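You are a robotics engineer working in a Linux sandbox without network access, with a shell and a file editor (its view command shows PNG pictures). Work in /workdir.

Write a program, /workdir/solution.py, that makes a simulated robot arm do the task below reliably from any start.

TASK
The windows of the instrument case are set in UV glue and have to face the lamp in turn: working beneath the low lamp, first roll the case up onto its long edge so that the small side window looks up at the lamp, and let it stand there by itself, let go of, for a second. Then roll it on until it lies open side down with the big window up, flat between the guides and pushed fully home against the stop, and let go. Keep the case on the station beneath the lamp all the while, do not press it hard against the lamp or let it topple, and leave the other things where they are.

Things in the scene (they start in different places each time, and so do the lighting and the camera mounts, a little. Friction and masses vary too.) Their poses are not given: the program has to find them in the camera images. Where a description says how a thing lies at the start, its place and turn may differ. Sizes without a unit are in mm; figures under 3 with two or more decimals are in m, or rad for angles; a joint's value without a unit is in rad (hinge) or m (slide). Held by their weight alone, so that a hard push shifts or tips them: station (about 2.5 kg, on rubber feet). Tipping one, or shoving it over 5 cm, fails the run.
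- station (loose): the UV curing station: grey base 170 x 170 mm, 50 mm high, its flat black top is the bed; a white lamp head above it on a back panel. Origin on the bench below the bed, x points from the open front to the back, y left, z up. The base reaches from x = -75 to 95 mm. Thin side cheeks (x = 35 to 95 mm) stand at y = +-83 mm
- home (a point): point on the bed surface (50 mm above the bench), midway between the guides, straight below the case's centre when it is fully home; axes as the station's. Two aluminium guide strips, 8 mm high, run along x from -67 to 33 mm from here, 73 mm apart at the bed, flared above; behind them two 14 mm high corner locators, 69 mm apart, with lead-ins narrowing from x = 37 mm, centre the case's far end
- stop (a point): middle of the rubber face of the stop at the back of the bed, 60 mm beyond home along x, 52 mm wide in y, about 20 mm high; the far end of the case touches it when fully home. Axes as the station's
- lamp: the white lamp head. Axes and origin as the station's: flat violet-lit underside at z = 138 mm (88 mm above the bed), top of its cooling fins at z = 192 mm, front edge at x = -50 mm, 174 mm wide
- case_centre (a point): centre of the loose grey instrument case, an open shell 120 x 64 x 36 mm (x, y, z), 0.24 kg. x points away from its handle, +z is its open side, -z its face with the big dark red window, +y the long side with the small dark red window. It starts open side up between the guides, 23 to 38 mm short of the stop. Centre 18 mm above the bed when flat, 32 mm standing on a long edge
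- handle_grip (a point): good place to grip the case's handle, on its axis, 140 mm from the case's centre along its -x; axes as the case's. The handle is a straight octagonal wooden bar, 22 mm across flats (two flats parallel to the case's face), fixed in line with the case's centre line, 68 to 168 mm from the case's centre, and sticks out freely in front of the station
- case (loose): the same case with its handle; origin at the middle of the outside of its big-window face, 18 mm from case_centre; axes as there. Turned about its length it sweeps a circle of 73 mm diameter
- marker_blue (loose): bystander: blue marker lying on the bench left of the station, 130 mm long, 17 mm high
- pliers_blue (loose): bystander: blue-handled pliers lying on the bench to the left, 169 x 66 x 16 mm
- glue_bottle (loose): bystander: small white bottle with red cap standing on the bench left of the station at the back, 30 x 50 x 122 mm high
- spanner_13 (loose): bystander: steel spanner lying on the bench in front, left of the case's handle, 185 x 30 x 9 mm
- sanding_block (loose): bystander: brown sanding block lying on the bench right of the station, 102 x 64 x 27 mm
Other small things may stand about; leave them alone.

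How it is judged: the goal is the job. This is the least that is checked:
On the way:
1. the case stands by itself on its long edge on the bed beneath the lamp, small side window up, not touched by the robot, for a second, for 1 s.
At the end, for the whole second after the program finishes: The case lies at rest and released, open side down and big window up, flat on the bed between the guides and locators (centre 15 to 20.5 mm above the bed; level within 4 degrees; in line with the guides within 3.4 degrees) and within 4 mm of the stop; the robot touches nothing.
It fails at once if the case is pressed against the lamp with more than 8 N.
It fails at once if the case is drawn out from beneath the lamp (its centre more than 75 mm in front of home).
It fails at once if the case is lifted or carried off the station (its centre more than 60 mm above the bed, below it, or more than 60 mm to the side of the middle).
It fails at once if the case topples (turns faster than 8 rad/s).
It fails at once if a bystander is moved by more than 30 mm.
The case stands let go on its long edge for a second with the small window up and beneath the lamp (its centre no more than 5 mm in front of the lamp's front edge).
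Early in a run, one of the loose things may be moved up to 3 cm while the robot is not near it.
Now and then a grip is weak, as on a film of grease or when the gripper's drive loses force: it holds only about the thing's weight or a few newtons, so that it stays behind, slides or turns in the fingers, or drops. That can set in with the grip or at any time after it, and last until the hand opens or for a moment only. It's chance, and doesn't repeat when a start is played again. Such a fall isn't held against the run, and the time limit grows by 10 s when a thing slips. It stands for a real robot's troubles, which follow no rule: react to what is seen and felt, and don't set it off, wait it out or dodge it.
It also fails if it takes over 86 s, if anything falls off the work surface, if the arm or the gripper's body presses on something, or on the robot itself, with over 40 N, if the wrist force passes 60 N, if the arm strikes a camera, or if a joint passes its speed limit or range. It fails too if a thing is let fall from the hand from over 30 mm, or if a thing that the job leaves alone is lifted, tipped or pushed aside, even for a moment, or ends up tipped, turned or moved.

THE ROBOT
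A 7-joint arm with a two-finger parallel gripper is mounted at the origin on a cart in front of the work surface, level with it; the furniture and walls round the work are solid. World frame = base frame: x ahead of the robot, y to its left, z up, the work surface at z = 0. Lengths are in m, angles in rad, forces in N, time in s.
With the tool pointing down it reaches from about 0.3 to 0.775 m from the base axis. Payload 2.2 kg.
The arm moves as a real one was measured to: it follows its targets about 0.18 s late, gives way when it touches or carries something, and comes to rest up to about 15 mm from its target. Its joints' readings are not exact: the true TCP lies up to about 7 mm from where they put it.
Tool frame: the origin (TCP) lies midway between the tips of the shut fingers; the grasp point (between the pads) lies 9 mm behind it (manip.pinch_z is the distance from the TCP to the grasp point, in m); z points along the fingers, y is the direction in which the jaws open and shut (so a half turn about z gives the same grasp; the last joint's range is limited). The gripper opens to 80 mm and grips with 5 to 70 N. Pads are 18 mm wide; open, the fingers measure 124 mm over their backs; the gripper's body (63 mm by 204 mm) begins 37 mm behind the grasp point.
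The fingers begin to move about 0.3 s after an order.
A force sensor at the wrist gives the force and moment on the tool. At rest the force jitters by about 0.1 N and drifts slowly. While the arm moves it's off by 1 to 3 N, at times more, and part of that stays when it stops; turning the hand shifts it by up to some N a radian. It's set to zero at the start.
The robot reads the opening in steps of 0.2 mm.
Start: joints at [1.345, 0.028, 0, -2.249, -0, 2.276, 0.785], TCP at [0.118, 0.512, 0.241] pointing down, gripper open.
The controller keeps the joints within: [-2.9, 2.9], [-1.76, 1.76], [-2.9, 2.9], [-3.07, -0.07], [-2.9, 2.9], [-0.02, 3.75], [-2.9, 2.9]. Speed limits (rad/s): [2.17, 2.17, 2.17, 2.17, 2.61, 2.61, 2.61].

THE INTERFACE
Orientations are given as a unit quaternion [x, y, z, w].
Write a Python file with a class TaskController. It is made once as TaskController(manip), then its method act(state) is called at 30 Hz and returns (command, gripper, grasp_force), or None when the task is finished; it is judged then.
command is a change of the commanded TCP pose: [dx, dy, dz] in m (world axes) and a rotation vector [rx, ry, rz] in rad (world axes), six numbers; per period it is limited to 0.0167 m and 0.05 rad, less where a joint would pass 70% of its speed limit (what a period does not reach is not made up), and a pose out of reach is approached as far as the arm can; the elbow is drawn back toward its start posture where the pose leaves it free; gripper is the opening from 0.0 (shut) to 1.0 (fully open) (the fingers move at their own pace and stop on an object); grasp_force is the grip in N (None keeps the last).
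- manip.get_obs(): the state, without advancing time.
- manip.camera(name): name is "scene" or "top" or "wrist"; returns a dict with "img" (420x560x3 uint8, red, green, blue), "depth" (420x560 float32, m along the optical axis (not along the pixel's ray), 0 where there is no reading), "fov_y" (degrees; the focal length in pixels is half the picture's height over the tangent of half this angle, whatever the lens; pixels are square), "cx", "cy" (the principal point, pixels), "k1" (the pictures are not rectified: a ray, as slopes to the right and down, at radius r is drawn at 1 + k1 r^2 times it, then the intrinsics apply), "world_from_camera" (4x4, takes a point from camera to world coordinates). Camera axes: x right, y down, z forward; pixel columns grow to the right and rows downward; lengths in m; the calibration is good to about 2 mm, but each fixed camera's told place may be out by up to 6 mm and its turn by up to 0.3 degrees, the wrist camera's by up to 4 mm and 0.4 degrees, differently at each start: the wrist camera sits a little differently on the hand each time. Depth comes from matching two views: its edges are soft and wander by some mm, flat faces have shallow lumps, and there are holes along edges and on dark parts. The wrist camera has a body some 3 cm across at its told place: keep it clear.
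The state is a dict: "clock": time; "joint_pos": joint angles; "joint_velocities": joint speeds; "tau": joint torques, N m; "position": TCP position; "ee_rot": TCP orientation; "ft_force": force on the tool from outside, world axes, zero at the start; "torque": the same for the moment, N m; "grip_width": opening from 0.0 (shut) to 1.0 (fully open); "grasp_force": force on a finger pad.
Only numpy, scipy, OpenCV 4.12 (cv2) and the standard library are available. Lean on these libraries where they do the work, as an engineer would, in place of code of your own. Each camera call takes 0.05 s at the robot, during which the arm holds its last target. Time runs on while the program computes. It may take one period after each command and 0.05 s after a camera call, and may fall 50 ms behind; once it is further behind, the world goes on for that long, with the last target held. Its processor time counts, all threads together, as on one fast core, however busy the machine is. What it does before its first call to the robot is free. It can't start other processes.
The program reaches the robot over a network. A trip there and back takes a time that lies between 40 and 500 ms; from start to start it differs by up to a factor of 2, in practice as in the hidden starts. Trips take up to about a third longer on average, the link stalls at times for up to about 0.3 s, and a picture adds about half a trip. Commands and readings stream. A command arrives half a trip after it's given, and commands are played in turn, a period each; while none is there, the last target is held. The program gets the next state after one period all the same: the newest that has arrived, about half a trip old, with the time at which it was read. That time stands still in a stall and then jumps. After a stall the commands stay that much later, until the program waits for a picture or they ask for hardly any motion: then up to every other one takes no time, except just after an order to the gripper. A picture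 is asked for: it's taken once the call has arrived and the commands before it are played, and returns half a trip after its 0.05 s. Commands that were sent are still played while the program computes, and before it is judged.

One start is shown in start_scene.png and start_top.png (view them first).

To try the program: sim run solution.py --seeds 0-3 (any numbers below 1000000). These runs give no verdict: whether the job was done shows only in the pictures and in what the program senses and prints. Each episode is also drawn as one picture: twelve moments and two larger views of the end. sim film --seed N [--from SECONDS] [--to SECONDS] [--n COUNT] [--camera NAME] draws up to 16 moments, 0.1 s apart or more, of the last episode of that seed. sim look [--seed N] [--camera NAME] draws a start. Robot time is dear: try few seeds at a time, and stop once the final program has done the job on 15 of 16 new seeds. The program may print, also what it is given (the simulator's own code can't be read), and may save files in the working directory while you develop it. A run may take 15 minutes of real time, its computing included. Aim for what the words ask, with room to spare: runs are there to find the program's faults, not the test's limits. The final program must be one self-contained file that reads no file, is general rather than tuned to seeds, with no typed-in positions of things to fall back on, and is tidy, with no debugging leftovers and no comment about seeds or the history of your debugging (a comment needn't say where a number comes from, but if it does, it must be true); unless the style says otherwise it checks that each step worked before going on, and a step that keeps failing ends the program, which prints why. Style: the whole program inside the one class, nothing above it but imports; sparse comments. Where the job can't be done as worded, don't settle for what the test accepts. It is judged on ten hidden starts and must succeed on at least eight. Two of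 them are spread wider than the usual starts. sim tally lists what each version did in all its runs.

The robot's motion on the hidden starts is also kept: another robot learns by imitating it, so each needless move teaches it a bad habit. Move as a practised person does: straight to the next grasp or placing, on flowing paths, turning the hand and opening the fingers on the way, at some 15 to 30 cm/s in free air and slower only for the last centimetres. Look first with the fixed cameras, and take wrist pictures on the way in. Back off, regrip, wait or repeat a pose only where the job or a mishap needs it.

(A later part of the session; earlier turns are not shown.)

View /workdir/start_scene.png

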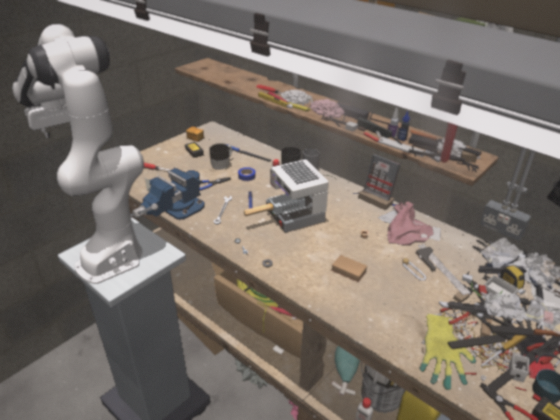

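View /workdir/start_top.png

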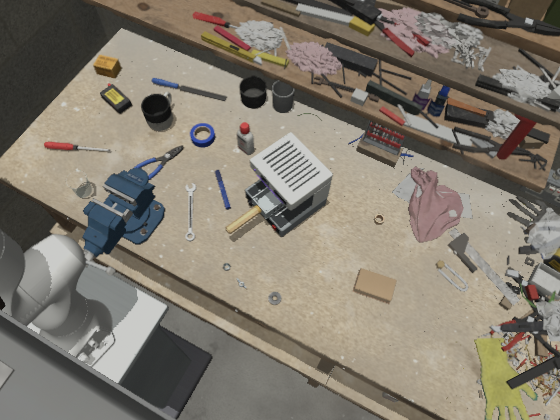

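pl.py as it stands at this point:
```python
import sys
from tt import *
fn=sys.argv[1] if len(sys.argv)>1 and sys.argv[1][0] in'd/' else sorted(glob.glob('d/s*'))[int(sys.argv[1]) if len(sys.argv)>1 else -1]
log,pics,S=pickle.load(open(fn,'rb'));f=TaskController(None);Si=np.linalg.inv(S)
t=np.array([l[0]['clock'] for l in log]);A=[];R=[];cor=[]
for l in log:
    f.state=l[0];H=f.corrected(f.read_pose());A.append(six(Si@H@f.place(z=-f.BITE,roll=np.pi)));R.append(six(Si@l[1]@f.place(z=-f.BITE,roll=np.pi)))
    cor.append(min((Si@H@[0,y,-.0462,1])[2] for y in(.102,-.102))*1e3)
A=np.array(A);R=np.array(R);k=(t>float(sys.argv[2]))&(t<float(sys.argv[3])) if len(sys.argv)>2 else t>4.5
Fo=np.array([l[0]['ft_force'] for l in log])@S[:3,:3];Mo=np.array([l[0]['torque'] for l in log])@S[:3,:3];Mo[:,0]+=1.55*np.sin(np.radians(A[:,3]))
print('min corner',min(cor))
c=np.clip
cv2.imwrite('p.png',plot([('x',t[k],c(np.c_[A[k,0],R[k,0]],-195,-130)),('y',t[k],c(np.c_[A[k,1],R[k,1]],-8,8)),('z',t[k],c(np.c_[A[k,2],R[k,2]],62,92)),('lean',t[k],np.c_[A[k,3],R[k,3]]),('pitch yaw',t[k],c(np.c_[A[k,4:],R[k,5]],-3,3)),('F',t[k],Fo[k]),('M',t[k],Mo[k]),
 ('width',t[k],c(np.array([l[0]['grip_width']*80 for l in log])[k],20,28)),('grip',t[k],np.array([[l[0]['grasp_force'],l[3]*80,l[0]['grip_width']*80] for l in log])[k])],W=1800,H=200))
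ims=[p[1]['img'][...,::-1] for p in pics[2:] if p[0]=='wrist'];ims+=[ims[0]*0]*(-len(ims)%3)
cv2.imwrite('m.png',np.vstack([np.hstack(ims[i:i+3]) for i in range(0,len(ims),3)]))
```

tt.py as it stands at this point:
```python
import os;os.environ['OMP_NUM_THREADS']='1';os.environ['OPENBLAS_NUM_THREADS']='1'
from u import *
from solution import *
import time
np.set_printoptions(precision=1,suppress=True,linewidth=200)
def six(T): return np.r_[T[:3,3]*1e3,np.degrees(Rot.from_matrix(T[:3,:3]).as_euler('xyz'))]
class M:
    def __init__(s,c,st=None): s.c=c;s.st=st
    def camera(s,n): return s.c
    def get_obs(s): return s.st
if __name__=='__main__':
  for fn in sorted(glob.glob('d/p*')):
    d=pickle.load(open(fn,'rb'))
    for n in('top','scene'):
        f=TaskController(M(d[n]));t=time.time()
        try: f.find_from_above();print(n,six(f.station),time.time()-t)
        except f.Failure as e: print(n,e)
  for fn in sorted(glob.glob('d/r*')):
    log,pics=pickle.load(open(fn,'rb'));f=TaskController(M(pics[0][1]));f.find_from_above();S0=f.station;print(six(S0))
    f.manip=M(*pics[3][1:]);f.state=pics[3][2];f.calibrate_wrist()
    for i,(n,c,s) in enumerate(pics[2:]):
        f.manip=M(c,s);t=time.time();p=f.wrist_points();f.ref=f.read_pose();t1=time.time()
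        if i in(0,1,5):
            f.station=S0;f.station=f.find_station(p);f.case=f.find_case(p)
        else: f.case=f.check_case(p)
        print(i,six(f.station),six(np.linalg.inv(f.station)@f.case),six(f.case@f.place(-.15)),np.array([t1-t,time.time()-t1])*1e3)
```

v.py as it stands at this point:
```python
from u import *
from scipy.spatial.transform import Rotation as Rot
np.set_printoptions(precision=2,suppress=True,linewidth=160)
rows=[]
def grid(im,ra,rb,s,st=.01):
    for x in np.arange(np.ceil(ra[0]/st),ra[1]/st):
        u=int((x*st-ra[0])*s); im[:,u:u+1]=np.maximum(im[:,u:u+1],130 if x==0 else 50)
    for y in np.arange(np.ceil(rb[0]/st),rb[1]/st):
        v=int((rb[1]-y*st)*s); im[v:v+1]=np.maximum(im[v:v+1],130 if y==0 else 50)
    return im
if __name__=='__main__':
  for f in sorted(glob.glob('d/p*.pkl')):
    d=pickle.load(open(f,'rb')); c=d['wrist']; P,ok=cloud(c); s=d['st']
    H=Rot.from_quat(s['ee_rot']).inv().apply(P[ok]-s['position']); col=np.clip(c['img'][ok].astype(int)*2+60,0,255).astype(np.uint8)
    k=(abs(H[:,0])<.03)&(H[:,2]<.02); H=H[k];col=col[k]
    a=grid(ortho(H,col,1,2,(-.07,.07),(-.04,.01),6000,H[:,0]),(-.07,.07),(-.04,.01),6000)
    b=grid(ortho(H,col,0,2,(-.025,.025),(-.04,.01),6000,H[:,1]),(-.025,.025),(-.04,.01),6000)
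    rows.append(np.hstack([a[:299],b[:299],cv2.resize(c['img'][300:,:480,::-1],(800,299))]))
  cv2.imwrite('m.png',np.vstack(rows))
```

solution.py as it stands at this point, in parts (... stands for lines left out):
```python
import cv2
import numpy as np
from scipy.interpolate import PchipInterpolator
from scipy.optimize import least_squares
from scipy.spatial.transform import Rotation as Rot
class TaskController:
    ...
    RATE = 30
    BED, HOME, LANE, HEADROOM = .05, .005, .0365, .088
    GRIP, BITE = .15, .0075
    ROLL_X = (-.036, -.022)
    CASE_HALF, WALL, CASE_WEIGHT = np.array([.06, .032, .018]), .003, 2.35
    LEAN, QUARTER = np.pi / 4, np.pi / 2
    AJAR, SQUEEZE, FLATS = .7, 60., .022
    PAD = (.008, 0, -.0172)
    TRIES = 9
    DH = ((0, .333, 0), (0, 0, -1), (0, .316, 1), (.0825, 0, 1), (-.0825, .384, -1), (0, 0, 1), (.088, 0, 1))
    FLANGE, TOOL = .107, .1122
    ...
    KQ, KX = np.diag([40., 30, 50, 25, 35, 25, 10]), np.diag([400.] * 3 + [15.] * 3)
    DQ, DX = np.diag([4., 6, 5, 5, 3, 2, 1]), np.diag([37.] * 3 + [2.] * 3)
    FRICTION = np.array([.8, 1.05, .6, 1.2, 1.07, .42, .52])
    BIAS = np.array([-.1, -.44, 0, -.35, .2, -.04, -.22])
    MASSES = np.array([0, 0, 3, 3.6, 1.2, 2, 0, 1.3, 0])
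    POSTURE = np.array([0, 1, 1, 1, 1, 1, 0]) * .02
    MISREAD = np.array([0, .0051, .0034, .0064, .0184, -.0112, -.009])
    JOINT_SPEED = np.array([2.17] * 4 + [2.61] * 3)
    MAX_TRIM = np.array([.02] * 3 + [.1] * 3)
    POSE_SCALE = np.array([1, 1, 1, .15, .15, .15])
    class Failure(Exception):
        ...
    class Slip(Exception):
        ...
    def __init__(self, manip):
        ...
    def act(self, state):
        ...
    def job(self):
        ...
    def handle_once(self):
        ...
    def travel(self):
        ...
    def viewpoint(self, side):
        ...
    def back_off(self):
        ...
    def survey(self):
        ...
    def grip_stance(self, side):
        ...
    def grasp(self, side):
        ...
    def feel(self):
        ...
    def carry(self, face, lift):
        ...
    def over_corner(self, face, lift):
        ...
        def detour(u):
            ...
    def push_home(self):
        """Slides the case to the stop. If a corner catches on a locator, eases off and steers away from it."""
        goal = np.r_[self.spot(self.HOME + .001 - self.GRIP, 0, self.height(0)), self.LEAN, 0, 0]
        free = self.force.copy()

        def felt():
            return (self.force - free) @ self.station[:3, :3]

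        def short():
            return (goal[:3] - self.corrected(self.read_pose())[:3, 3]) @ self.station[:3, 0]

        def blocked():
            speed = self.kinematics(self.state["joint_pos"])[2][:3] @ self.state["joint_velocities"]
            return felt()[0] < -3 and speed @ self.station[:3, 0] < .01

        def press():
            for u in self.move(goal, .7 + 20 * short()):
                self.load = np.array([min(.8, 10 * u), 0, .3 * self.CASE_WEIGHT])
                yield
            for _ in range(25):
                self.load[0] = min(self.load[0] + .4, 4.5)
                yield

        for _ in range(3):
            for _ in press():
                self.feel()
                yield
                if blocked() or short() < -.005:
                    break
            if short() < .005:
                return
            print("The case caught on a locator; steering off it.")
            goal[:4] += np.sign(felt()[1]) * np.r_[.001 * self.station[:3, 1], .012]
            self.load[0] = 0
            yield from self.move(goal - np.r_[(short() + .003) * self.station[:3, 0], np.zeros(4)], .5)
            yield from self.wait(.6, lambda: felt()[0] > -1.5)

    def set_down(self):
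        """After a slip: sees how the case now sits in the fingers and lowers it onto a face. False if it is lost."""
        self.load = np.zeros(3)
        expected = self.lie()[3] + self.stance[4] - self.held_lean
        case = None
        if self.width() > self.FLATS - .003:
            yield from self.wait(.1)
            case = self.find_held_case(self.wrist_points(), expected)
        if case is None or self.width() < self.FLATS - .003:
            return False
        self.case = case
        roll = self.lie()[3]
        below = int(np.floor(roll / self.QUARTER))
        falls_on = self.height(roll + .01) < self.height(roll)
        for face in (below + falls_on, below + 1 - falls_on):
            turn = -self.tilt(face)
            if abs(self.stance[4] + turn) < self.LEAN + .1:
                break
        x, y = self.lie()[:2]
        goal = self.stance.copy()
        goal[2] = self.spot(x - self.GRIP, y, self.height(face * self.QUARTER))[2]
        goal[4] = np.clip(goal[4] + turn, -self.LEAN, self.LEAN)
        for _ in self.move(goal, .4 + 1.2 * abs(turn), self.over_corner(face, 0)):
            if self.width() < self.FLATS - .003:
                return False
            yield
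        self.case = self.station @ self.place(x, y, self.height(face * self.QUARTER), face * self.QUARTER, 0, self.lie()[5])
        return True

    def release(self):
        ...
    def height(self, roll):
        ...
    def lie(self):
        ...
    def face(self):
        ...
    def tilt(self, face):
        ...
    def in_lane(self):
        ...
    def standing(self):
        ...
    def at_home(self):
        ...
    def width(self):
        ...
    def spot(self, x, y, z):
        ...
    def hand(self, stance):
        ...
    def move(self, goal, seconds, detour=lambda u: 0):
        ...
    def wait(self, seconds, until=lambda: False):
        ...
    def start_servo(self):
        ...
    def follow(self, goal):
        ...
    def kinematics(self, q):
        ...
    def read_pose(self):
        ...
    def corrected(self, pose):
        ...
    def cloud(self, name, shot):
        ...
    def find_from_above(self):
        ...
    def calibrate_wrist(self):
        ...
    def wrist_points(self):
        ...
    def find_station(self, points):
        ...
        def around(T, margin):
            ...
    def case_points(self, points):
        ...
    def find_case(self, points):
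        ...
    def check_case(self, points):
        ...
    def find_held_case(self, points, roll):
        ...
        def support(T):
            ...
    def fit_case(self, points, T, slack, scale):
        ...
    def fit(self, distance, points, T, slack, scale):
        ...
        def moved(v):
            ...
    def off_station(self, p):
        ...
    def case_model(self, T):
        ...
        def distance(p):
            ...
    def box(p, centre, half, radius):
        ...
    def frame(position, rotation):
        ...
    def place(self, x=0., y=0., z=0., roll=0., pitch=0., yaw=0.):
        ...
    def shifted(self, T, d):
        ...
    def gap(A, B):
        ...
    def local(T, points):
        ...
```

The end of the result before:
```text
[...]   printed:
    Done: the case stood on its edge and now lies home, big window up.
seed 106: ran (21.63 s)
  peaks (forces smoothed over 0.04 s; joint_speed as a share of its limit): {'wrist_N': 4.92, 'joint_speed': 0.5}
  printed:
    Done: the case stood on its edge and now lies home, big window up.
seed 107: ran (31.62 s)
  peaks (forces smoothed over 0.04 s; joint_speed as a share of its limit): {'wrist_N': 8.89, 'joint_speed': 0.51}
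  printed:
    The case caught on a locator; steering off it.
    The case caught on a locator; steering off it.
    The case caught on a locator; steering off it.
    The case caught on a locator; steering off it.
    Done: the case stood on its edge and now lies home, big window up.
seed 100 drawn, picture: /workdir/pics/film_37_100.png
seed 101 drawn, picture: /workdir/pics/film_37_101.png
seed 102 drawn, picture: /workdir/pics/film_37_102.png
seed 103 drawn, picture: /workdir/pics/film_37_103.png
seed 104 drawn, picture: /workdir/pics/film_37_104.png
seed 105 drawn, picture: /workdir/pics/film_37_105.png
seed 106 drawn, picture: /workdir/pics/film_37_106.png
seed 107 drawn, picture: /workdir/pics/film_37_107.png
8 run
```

```bash
cd /workdir; sim run dev.py --seeds 107; python3 pl.py -1 13 32
```

View /workdir/p.png

View /workdir/pics/film_37_107.png

```text
seed 107: ran (34.99 s, 0.1 s of it while the program computed)
  peaks (forces smoothed over 0.04 s; joint_speed as a share of its limit): {'wrist_N': 8.89, 'joint_speed': 0.51}
  printed:
    4.6 survey dS [ 2.3  9.5  0.8  0.  -0.3 -1.4] S [ 575.8 -318.1    0.8    0.    -0.3  -20.2] C [-25.6  -1.7  68.3  -0.1   0.2   1.4]
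    6.1 check [-26.7  -1.7  68.5   0.1   0.1   1.4]
    9.9 release: width 21.3..21.3 force 60..60
    13.3 check [-26.5  -3.4  82.7  89.9  -0.2  -0.6]
    18.1 entering [-9.7 -0.1 69.6 44.5 -0.3 -0.1] far y -0.2
    The case caught on a locator; steering off it.
    The case caught on a locator; steering off it.
    The grip gave way; setting the case down to take hold again.
    23.2 release: width 21.3..21.6 force 18..60
    24.7 check [-11.5   4.2  81.8  90.2  -0.1   0.4]
    30.8 entering [-9.6 -0.3 68.6 44.4 -0.1 -0. ] far y -0.3
    31.5 release: width 21.3..21.3 force 60..60
    33.5 survey dS [-0.9 -1.1  0.2  0.  -0.3 -0.3] S [ 574.6 -318.8    1.9    0.1   -0.6  -20.6] C [  5.    2.1  68.9 180.   -0.1   0.2]
    Done: the case stood on its edge and now lies home, big window up.
    /workdir/d/s1799222520921.pkl
seed 107 drawn, picture: /workdir/pics/film_38_107.png
1 run
min corner 24.697577796783886
```

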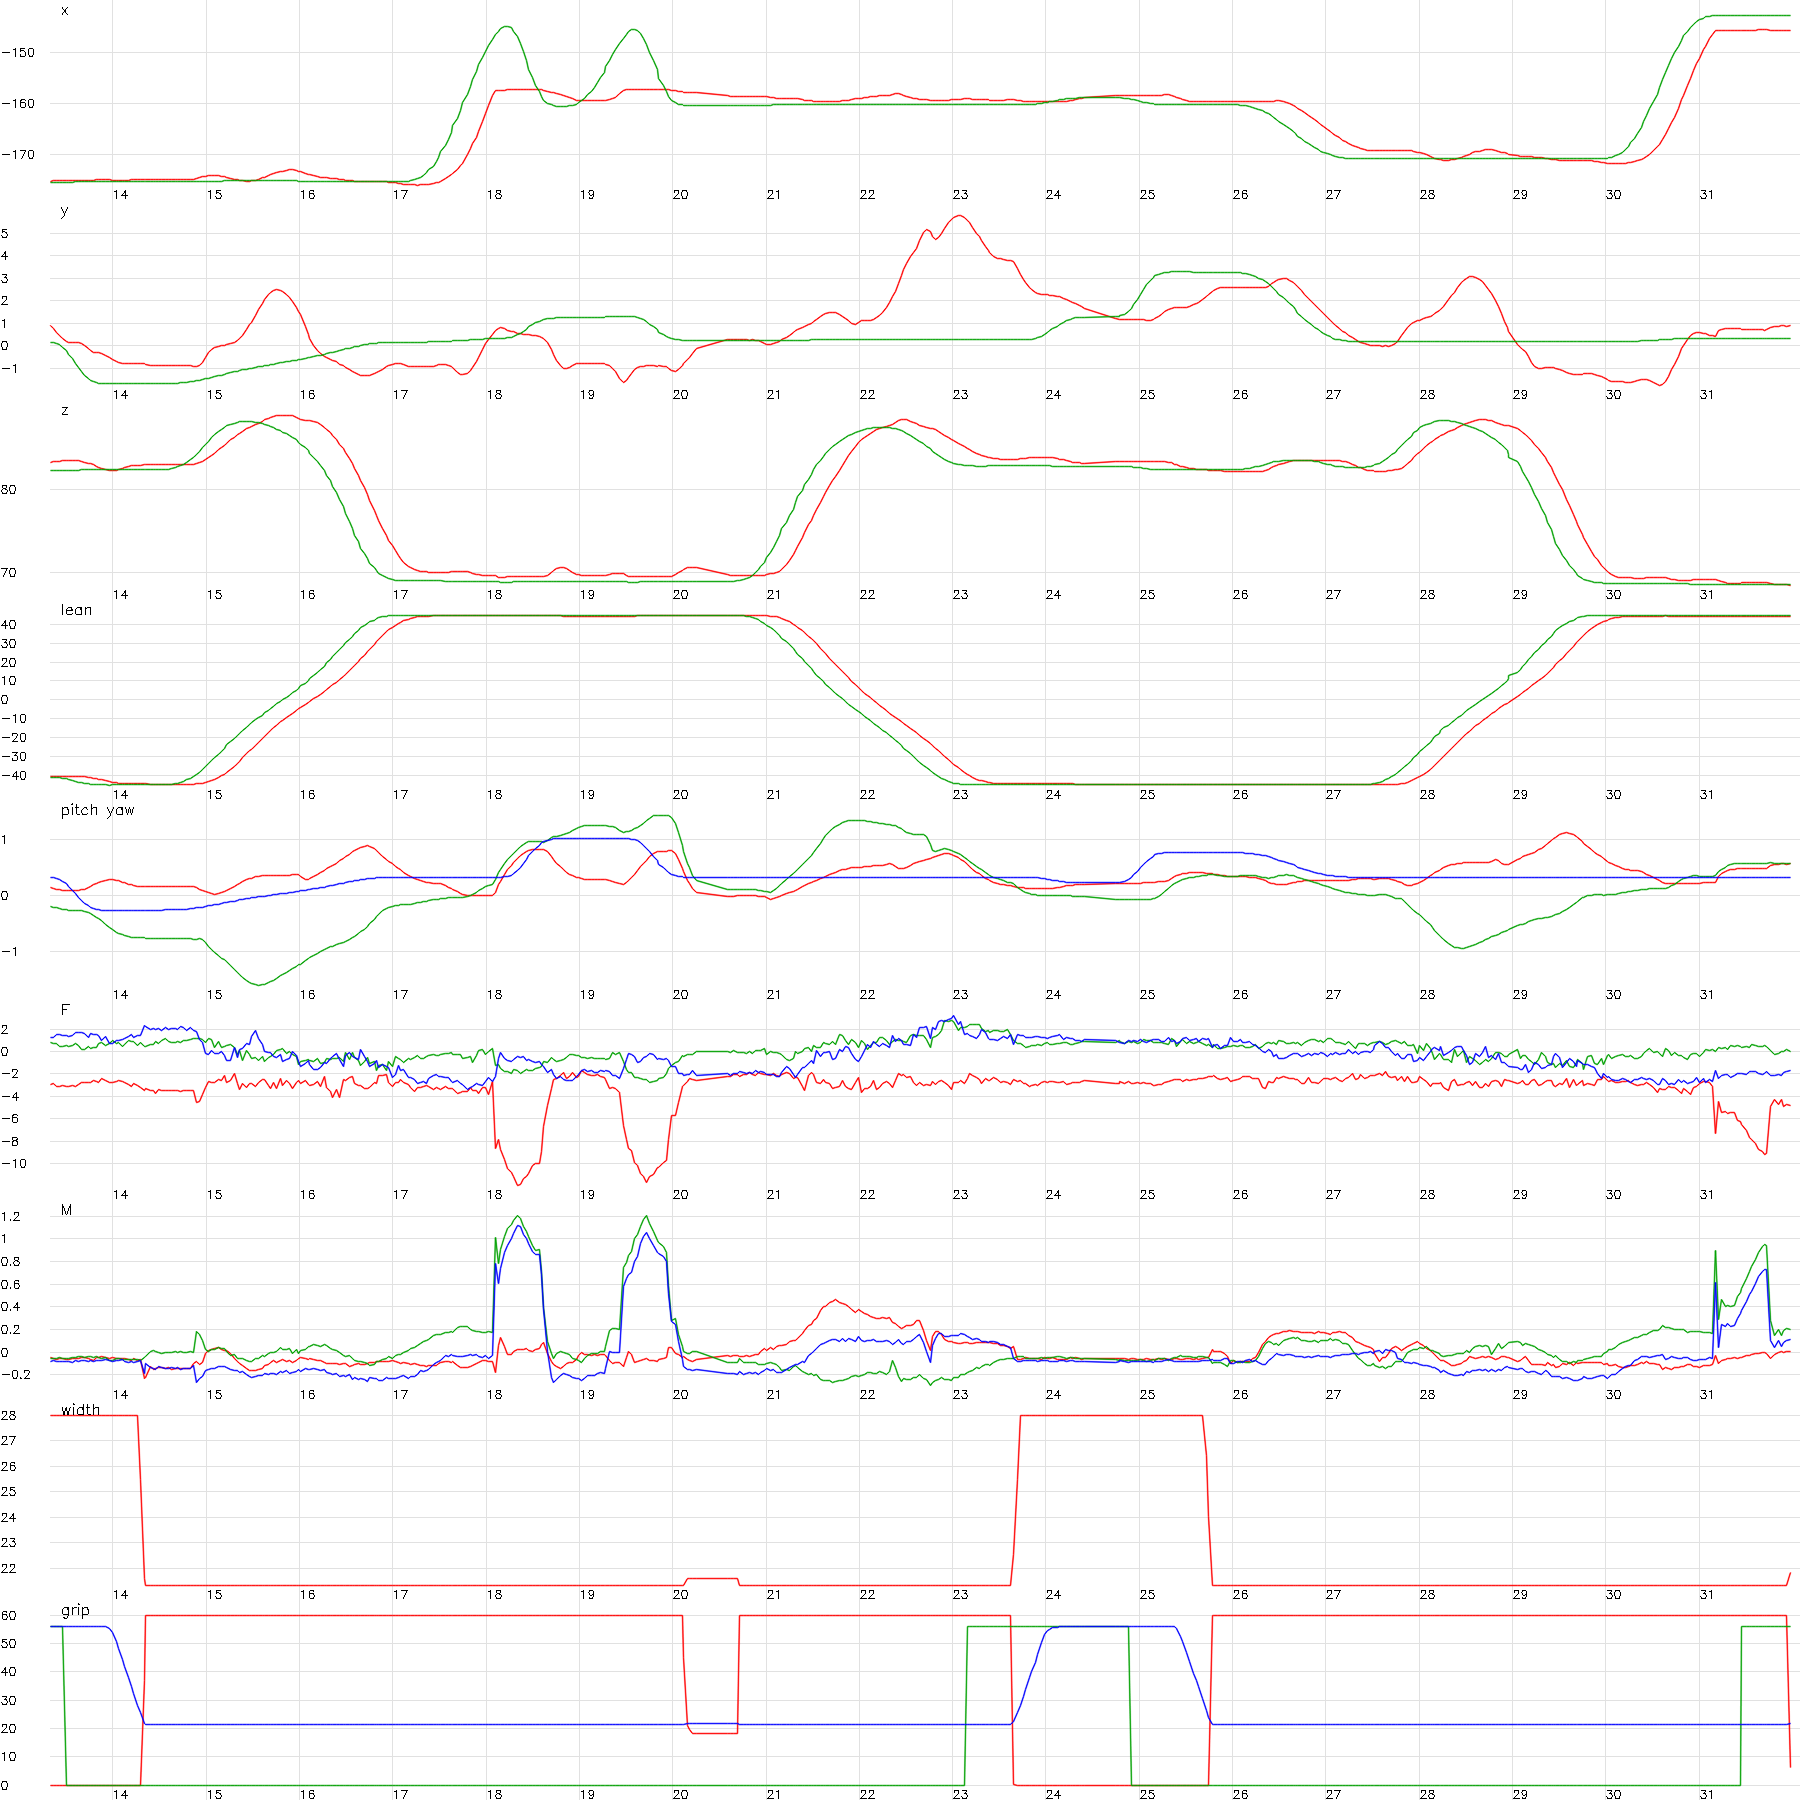

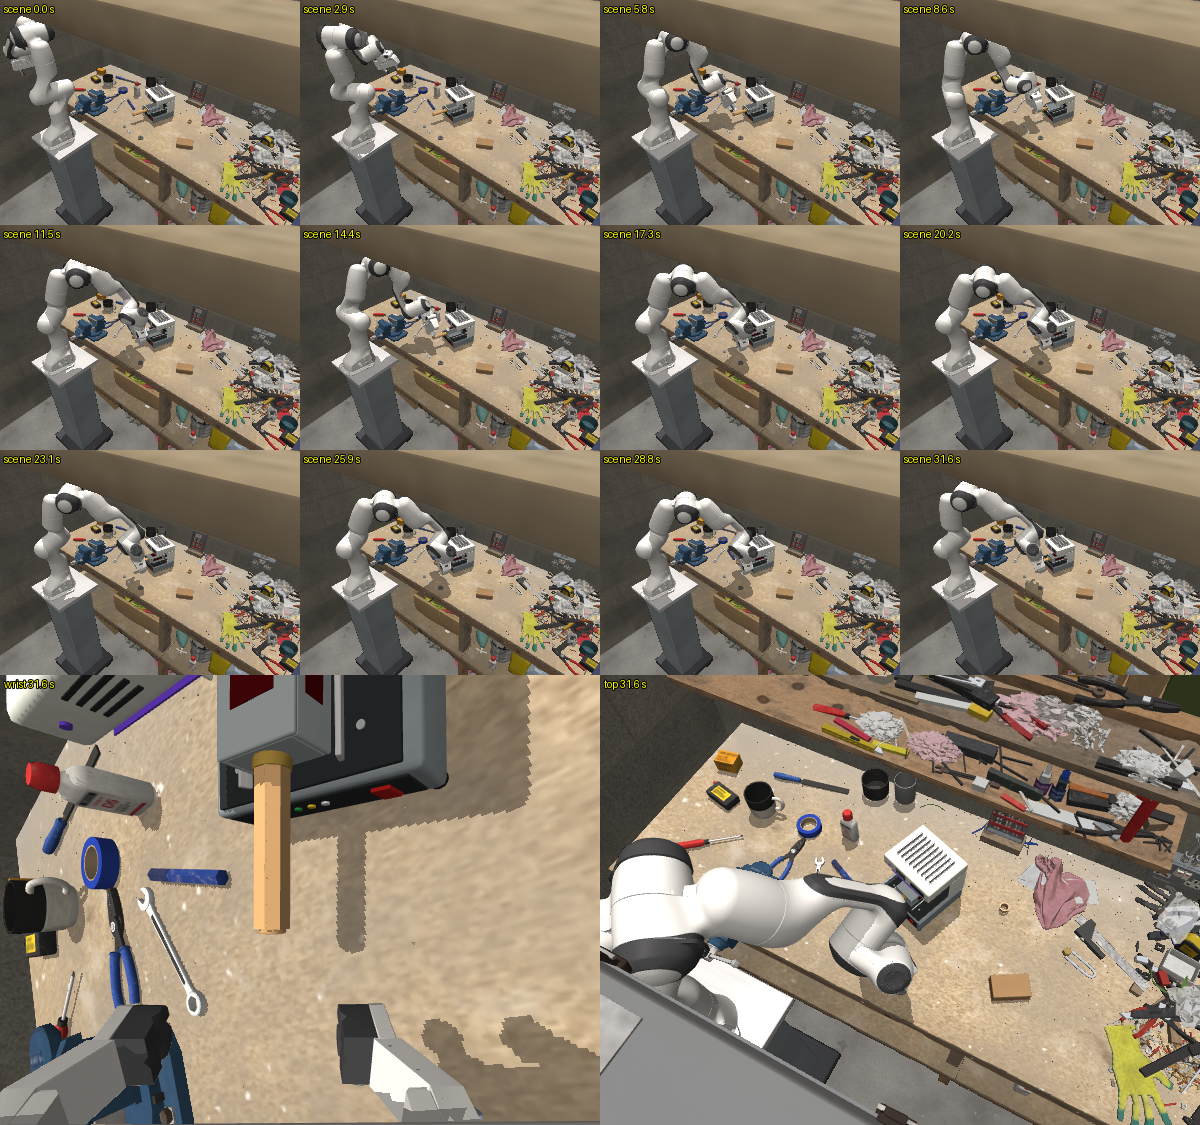

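```bash
cd /workdir; cat > v7.py <<'E'
from tt import *
from v import grid
rows=[]
for fn in sorted(glob.glob('d/s*')):
    log,pics,S=pickle.load(open(fn,'rb'))
    f=TaskController(M(*pics[0][1:3]));f.state=pics[0][2];f.calibrate_wrist()
    for n,c,st,S0,C0,ref in pics[2:]:
        if st['grip_width']>.4:continue
        l=max([l for l in log if l[0]['clock']<st['clock']-.1],key=lambda l:l[0]['clock'])
        f.manip=M(c,st);f.station=S0;f.case=C0;f.stance=l[4];p=f.wrist_points()
        f0=f.face();ex=f0*np.pi/2+f.stance[4]+(np.pi/4 if f0<2 else -np.pi/4)
        C=f.find_held_case(p,ex);f.case=C;print(fn,np.degrees([ex,f.lie()[3]]),six(np.linalg.inv(S0)@C))
        P=f.local(S0,f.case_points(p));k=P[:,0]>f.lie()[0]-.063;r=(-.05,.05);rz=(.04,.14)
        rows.append(np.vstack([grid(ortho(P[k],np.full((k.sum(),3),255,np.uint8),1,2,r,rz,3500,P[k,0]),r,rz,3500),cv2.resize(c['img'][:,:,::-1],(350,262))]))
cv2.imwrite('m.png',np.hstack(rows))
E
python3 v7.py
```

View /workdir/m.png

```text
d/s1799220120353.pkl [32.72 26.91] [-27.14  -7.87  80.16  26.91  -0.08  -3.13]
d/s1799220425562.pkl [121.04 112.59] [-24.8  -11.39  87.09 112.59  -0.13  -4.3 ]
d/s1799220741965.pkl [79.   49.89] [-35.5   34.76  96.89  49.89  -3.73  20.09]
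d/s1799221002153.pkl [140.68  83.47] [-24.28  14.56  83.78  83.47   0.06   3.15]
d/s1799221228346.pkl [66.13 60.46] [-23.15  -5.29  87.21  60.46   0.22  -2.39]
d/s1799222520921.pkl [180.   179.96] [-10.2    0.76  68.85 179.96  -0.02  -0.1 ]
```

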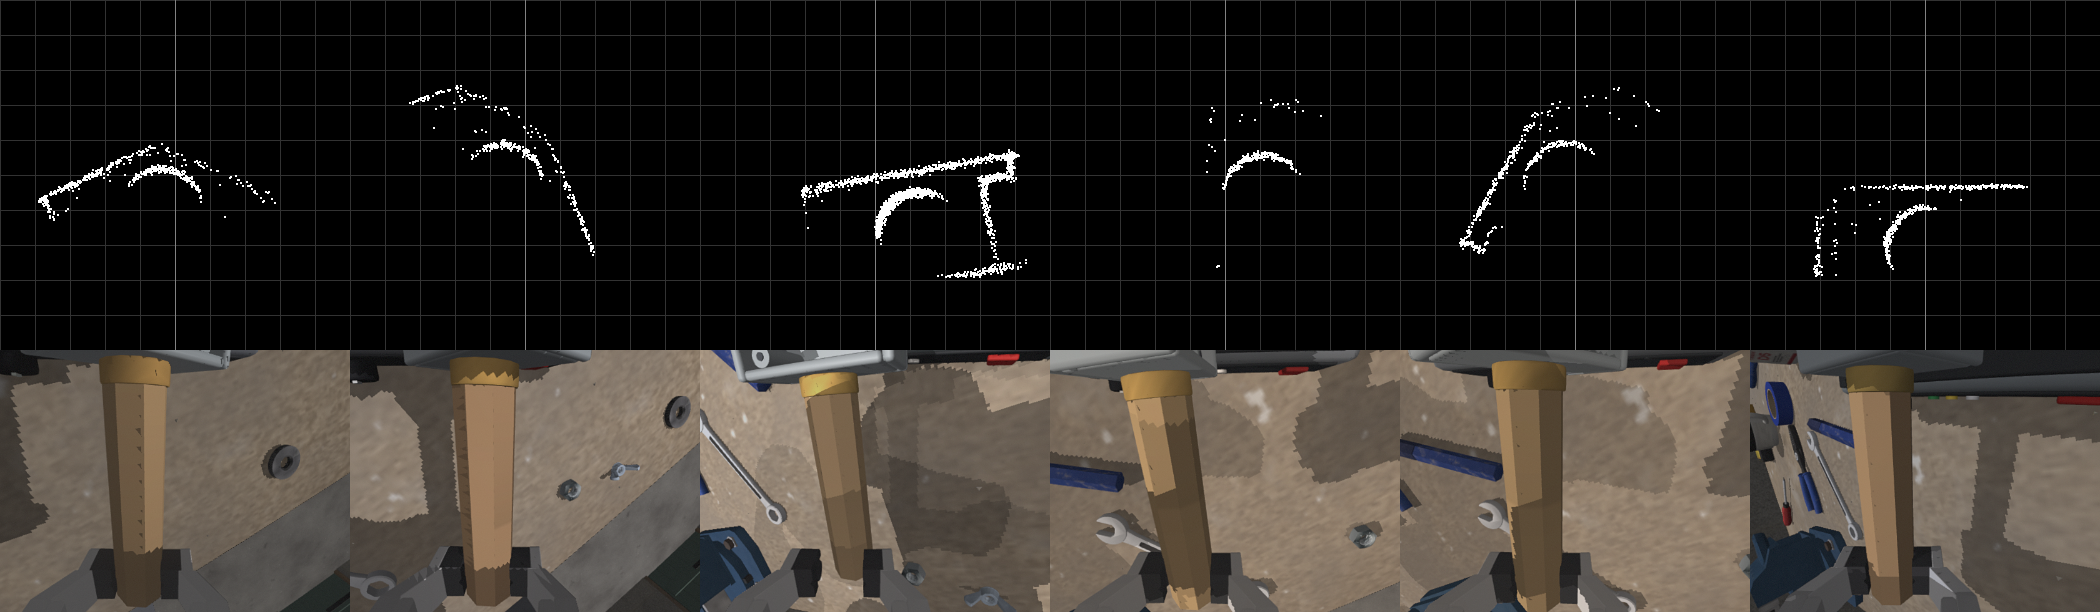

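```bash
cd /workdir; python3 - <<'E'
exec(open('ed.py').read())
block("        roll = self.lie()[3]\n        below","        for face in (below",'''        below = int(np.floor(self.lie()[3] / self.QUARTER))
        half_width, half_height = self.CASE_HALF[1 + below % 2], self.CASE_HALF[2 - below % 2]
        falls_on = int(self.tilt(below) > np.arctan2(half_width, half_height))
''')
rep("        goal = np.r_[self.spot(self.HOME + .001 - self.GRIP, 0, self.height(0)), self.LEAN, 0, 0]","        # In the leaning hand the far end sags to the left, so the hand keeps a little to the right.\n        goal = np.r_[self.spot(self.HOME + .001 - self.GRIP, -.001, self.height(0)), self.LEAN, 0, 0]")
rep('''            for _ in press():
                self.feel()
                yield
''','''            sliding = felt()
            for _ in press():
                self.feel()
                yield
                if felt()[0] > -2:
                    sliding = felt()
''')
rep("            goal[:4] += np.sign(felt()[1]) * np.r_","            away = -1 if felt()[1] - sliding[1] < -.4 else 1\n            goal[:4] += away * np.r_")
save()
E
python3 - <<'E'
from solution import *
f=TaskController(None);f.station=np.eye(4)
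for r in(-179.9,-3,0,2,55,65,89.9,92,115,125,179.96):
    f.case=f.place(roll=np.radians(r));b=int(np.floor(f.lie()[3]/f.QUARTER));print(r,b+int(f.tilt(b)>np.arctan2(f.CASE_HALF[1+b%2],f.CASE_HALF[2-b%2])),end='; ')
E
cat dev.py - > injA.py <<'E'
Base2=TaskController
class TaskController(Base2):
    n=0
    def at_home(s):
        r=super().at_home()
        if r and s.n<2: s.case=s.case;s.redo=True;return False
        return r
    def push_home(s):
        if getattr(s,'redo',0): s.redo=0;yield from s.carry(2,.001)
        s.n+=1;d={1:.005,2:-.004}.get(s.n,0)
        print('inject lateral',d);s.station=s.station@s.place(0,d);yield from super().push_home()
E
sim run injA.py --seeds 31; sim run dev.py --seeds 107
```

```text
-179.9 -2; -3 0; 0 0; 2 0; 55 0; 65 1; 89.9 1; 92 1; 115 1; 125 2; 179.96 2; seed 31: ran (29.6 s)
  peaks (forces smoothed over 0.04 s; joint_speed as a share of its limit): {'wrist_N': 5.54, 'joint_speed': 0.53}
  printed:
    4.3 survey dS [-0.2  3.1  2.5 -0.4 -0.3  0.5] S [ 564.8 -323.     2.5   -0.4   -0.3  -17.6] C [-23.7  -0.7  68.5  -0.9  -0.1   0.7]
    5.8 check [-23.7   0.2  67.5  -0.   -0.1   1. ]
    9.6 release: width 21.3..21.3 force 60..60
    13.3 check [-23.2  -3.5  82.1  90.   -0.2  -0.7]
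    inject lateral 0.005
    18.2 entering [-9.6 -3.4 67.5 44.8 -0.  -0.3] far y -3.7
    18.9 release: width 21.3..21.3 force 60..60
    21.0 survey dS [-1.2 -4.5 -2.3  0.1  0.3  0.2] S [ 563.8 -322.1   -0.1   -0.3    0.   -17.4] C [   5.2    2.7   68.6 -179.9   -0.1   -0.4]
    22.2 check [  5.2   3.2  69.3 179.7  -0.3  -0.3]
    inject lateral -0.004
    25.7 entering [-8.4  3.  70.5 45.  -0.6 -0.1] far y 2.9
    26.3 release: width 21.3..21.3 force 60..60
    28.2 survey dS [-0.1  3.9 -1.3 -0.   0.   0.2] S [ 563.7 -322.2   -0.1   -0.3    0.   -17.2] C [  5.4  -2.4  68.6 179.6  -0.1  -0.1]
    Done: the case stood on its edge and now lies home, big window up.
    /workdir/d/s1799222744786.pkl
seed 31 drawn, picture: /workdir/pics/film_39_31.png
1 run
seed 107: ran (22.05 s)
  peaks (forces smoothed over 0.04 s; joint_speed as a share of its limit): {'wrist_N': 5.49, 'joint_speed': 0.51}
  printed:
    4.6 survey dS [ 2.3  9.5  0.8  0.  -0.3 -1.4] S [ 575.8 -318.1    0.8    0.    -0.3  -20.2] C [-25.6  -1.7  68.3  -0.1   0.2   1.4]
    6.1 check [-26.7  -1.7  68.5   0.1   0.1   1.4]
    9.9 release: width 21.3..21.3 force 60..60
    13.3 check [-26.5  -3.4  82.7  89.9  -0.2  -0.6]
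    18.1 entering [-9.7 -0.5 69.6 44.6 -0.3 -0.1] far y -0.6
    18.7 release: width 21.3..21.3 force 60..60
    20.7 survey dS [-1.  -1.1 -0.1  0.1 -0.3 -0.3] S [ 574.5 -318.8    1.8    0.1   -0.5  -20.5] C [   5.     1.9   69.1 -179.8   -0.2    0.2]
    Done: the case stood on its edge and now lies home, big window up.
    /workdir/d/s1799222855822.pkl
seed 107 drawn, picture: /workdir/pics/film_40_107.png
1 run
```

```bash
cd /workdir; sed -i 's/{1:.005,2:-.004}/{1:.008,2:-.006}/' injA.py; sim run injA.py --seeds 31 | grep -v "check\|release"
```

```text
seed 31: ran (29.66 s, 0.12 s of it while the program computed)
  peaks (forces smoothed over 0.04 s; joint_speed as a share of its limit): {'wrist_N': 5.72, 'joint_speed': 0.53}
  printed:
    4.3 survey dS [-0.2  3.1  2.5 -0.4 -0.3  0.5] S [ 564.8 -323.     2.5   -0.4   -0.3  -17.6] C [-23.7  -0.7  68.5  -0.9  -0.1   0.7]
    inject lateral 0.008
    18.3 entering [-8.9 -5.1 67.6 45.  -0.  -0.3] far y -5.4
    21.0 survey dS [-1.2 -7.5 -2.   0.1  0.3  0.2] S [ 563.9 -322.2    0.    -0.3   -0.   -17.4] C [   5.     3.5   68.6 -180.    -0.1   -0.6]
    inject lateral -0.006
    25.7 entering [-8.8  4.4 70.5 45.1 -0.6  0.1] far y 4.5
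    28.2 survey dS [ 0.   5.8 -0.9  0.  -0.   0. ] S [ 563.8 -322.4   -0.    -0.3   -0.   -17.4] C [  5.1  -2.3  68.3 179.9   0.    0.4]
    Done: the case stood on its edge and now lies home, big window up.
    /workdir/d/s1799222980830.pkl
seed 31 drawn, picture: /workdir/pics/film_41_31.png
1 run
```

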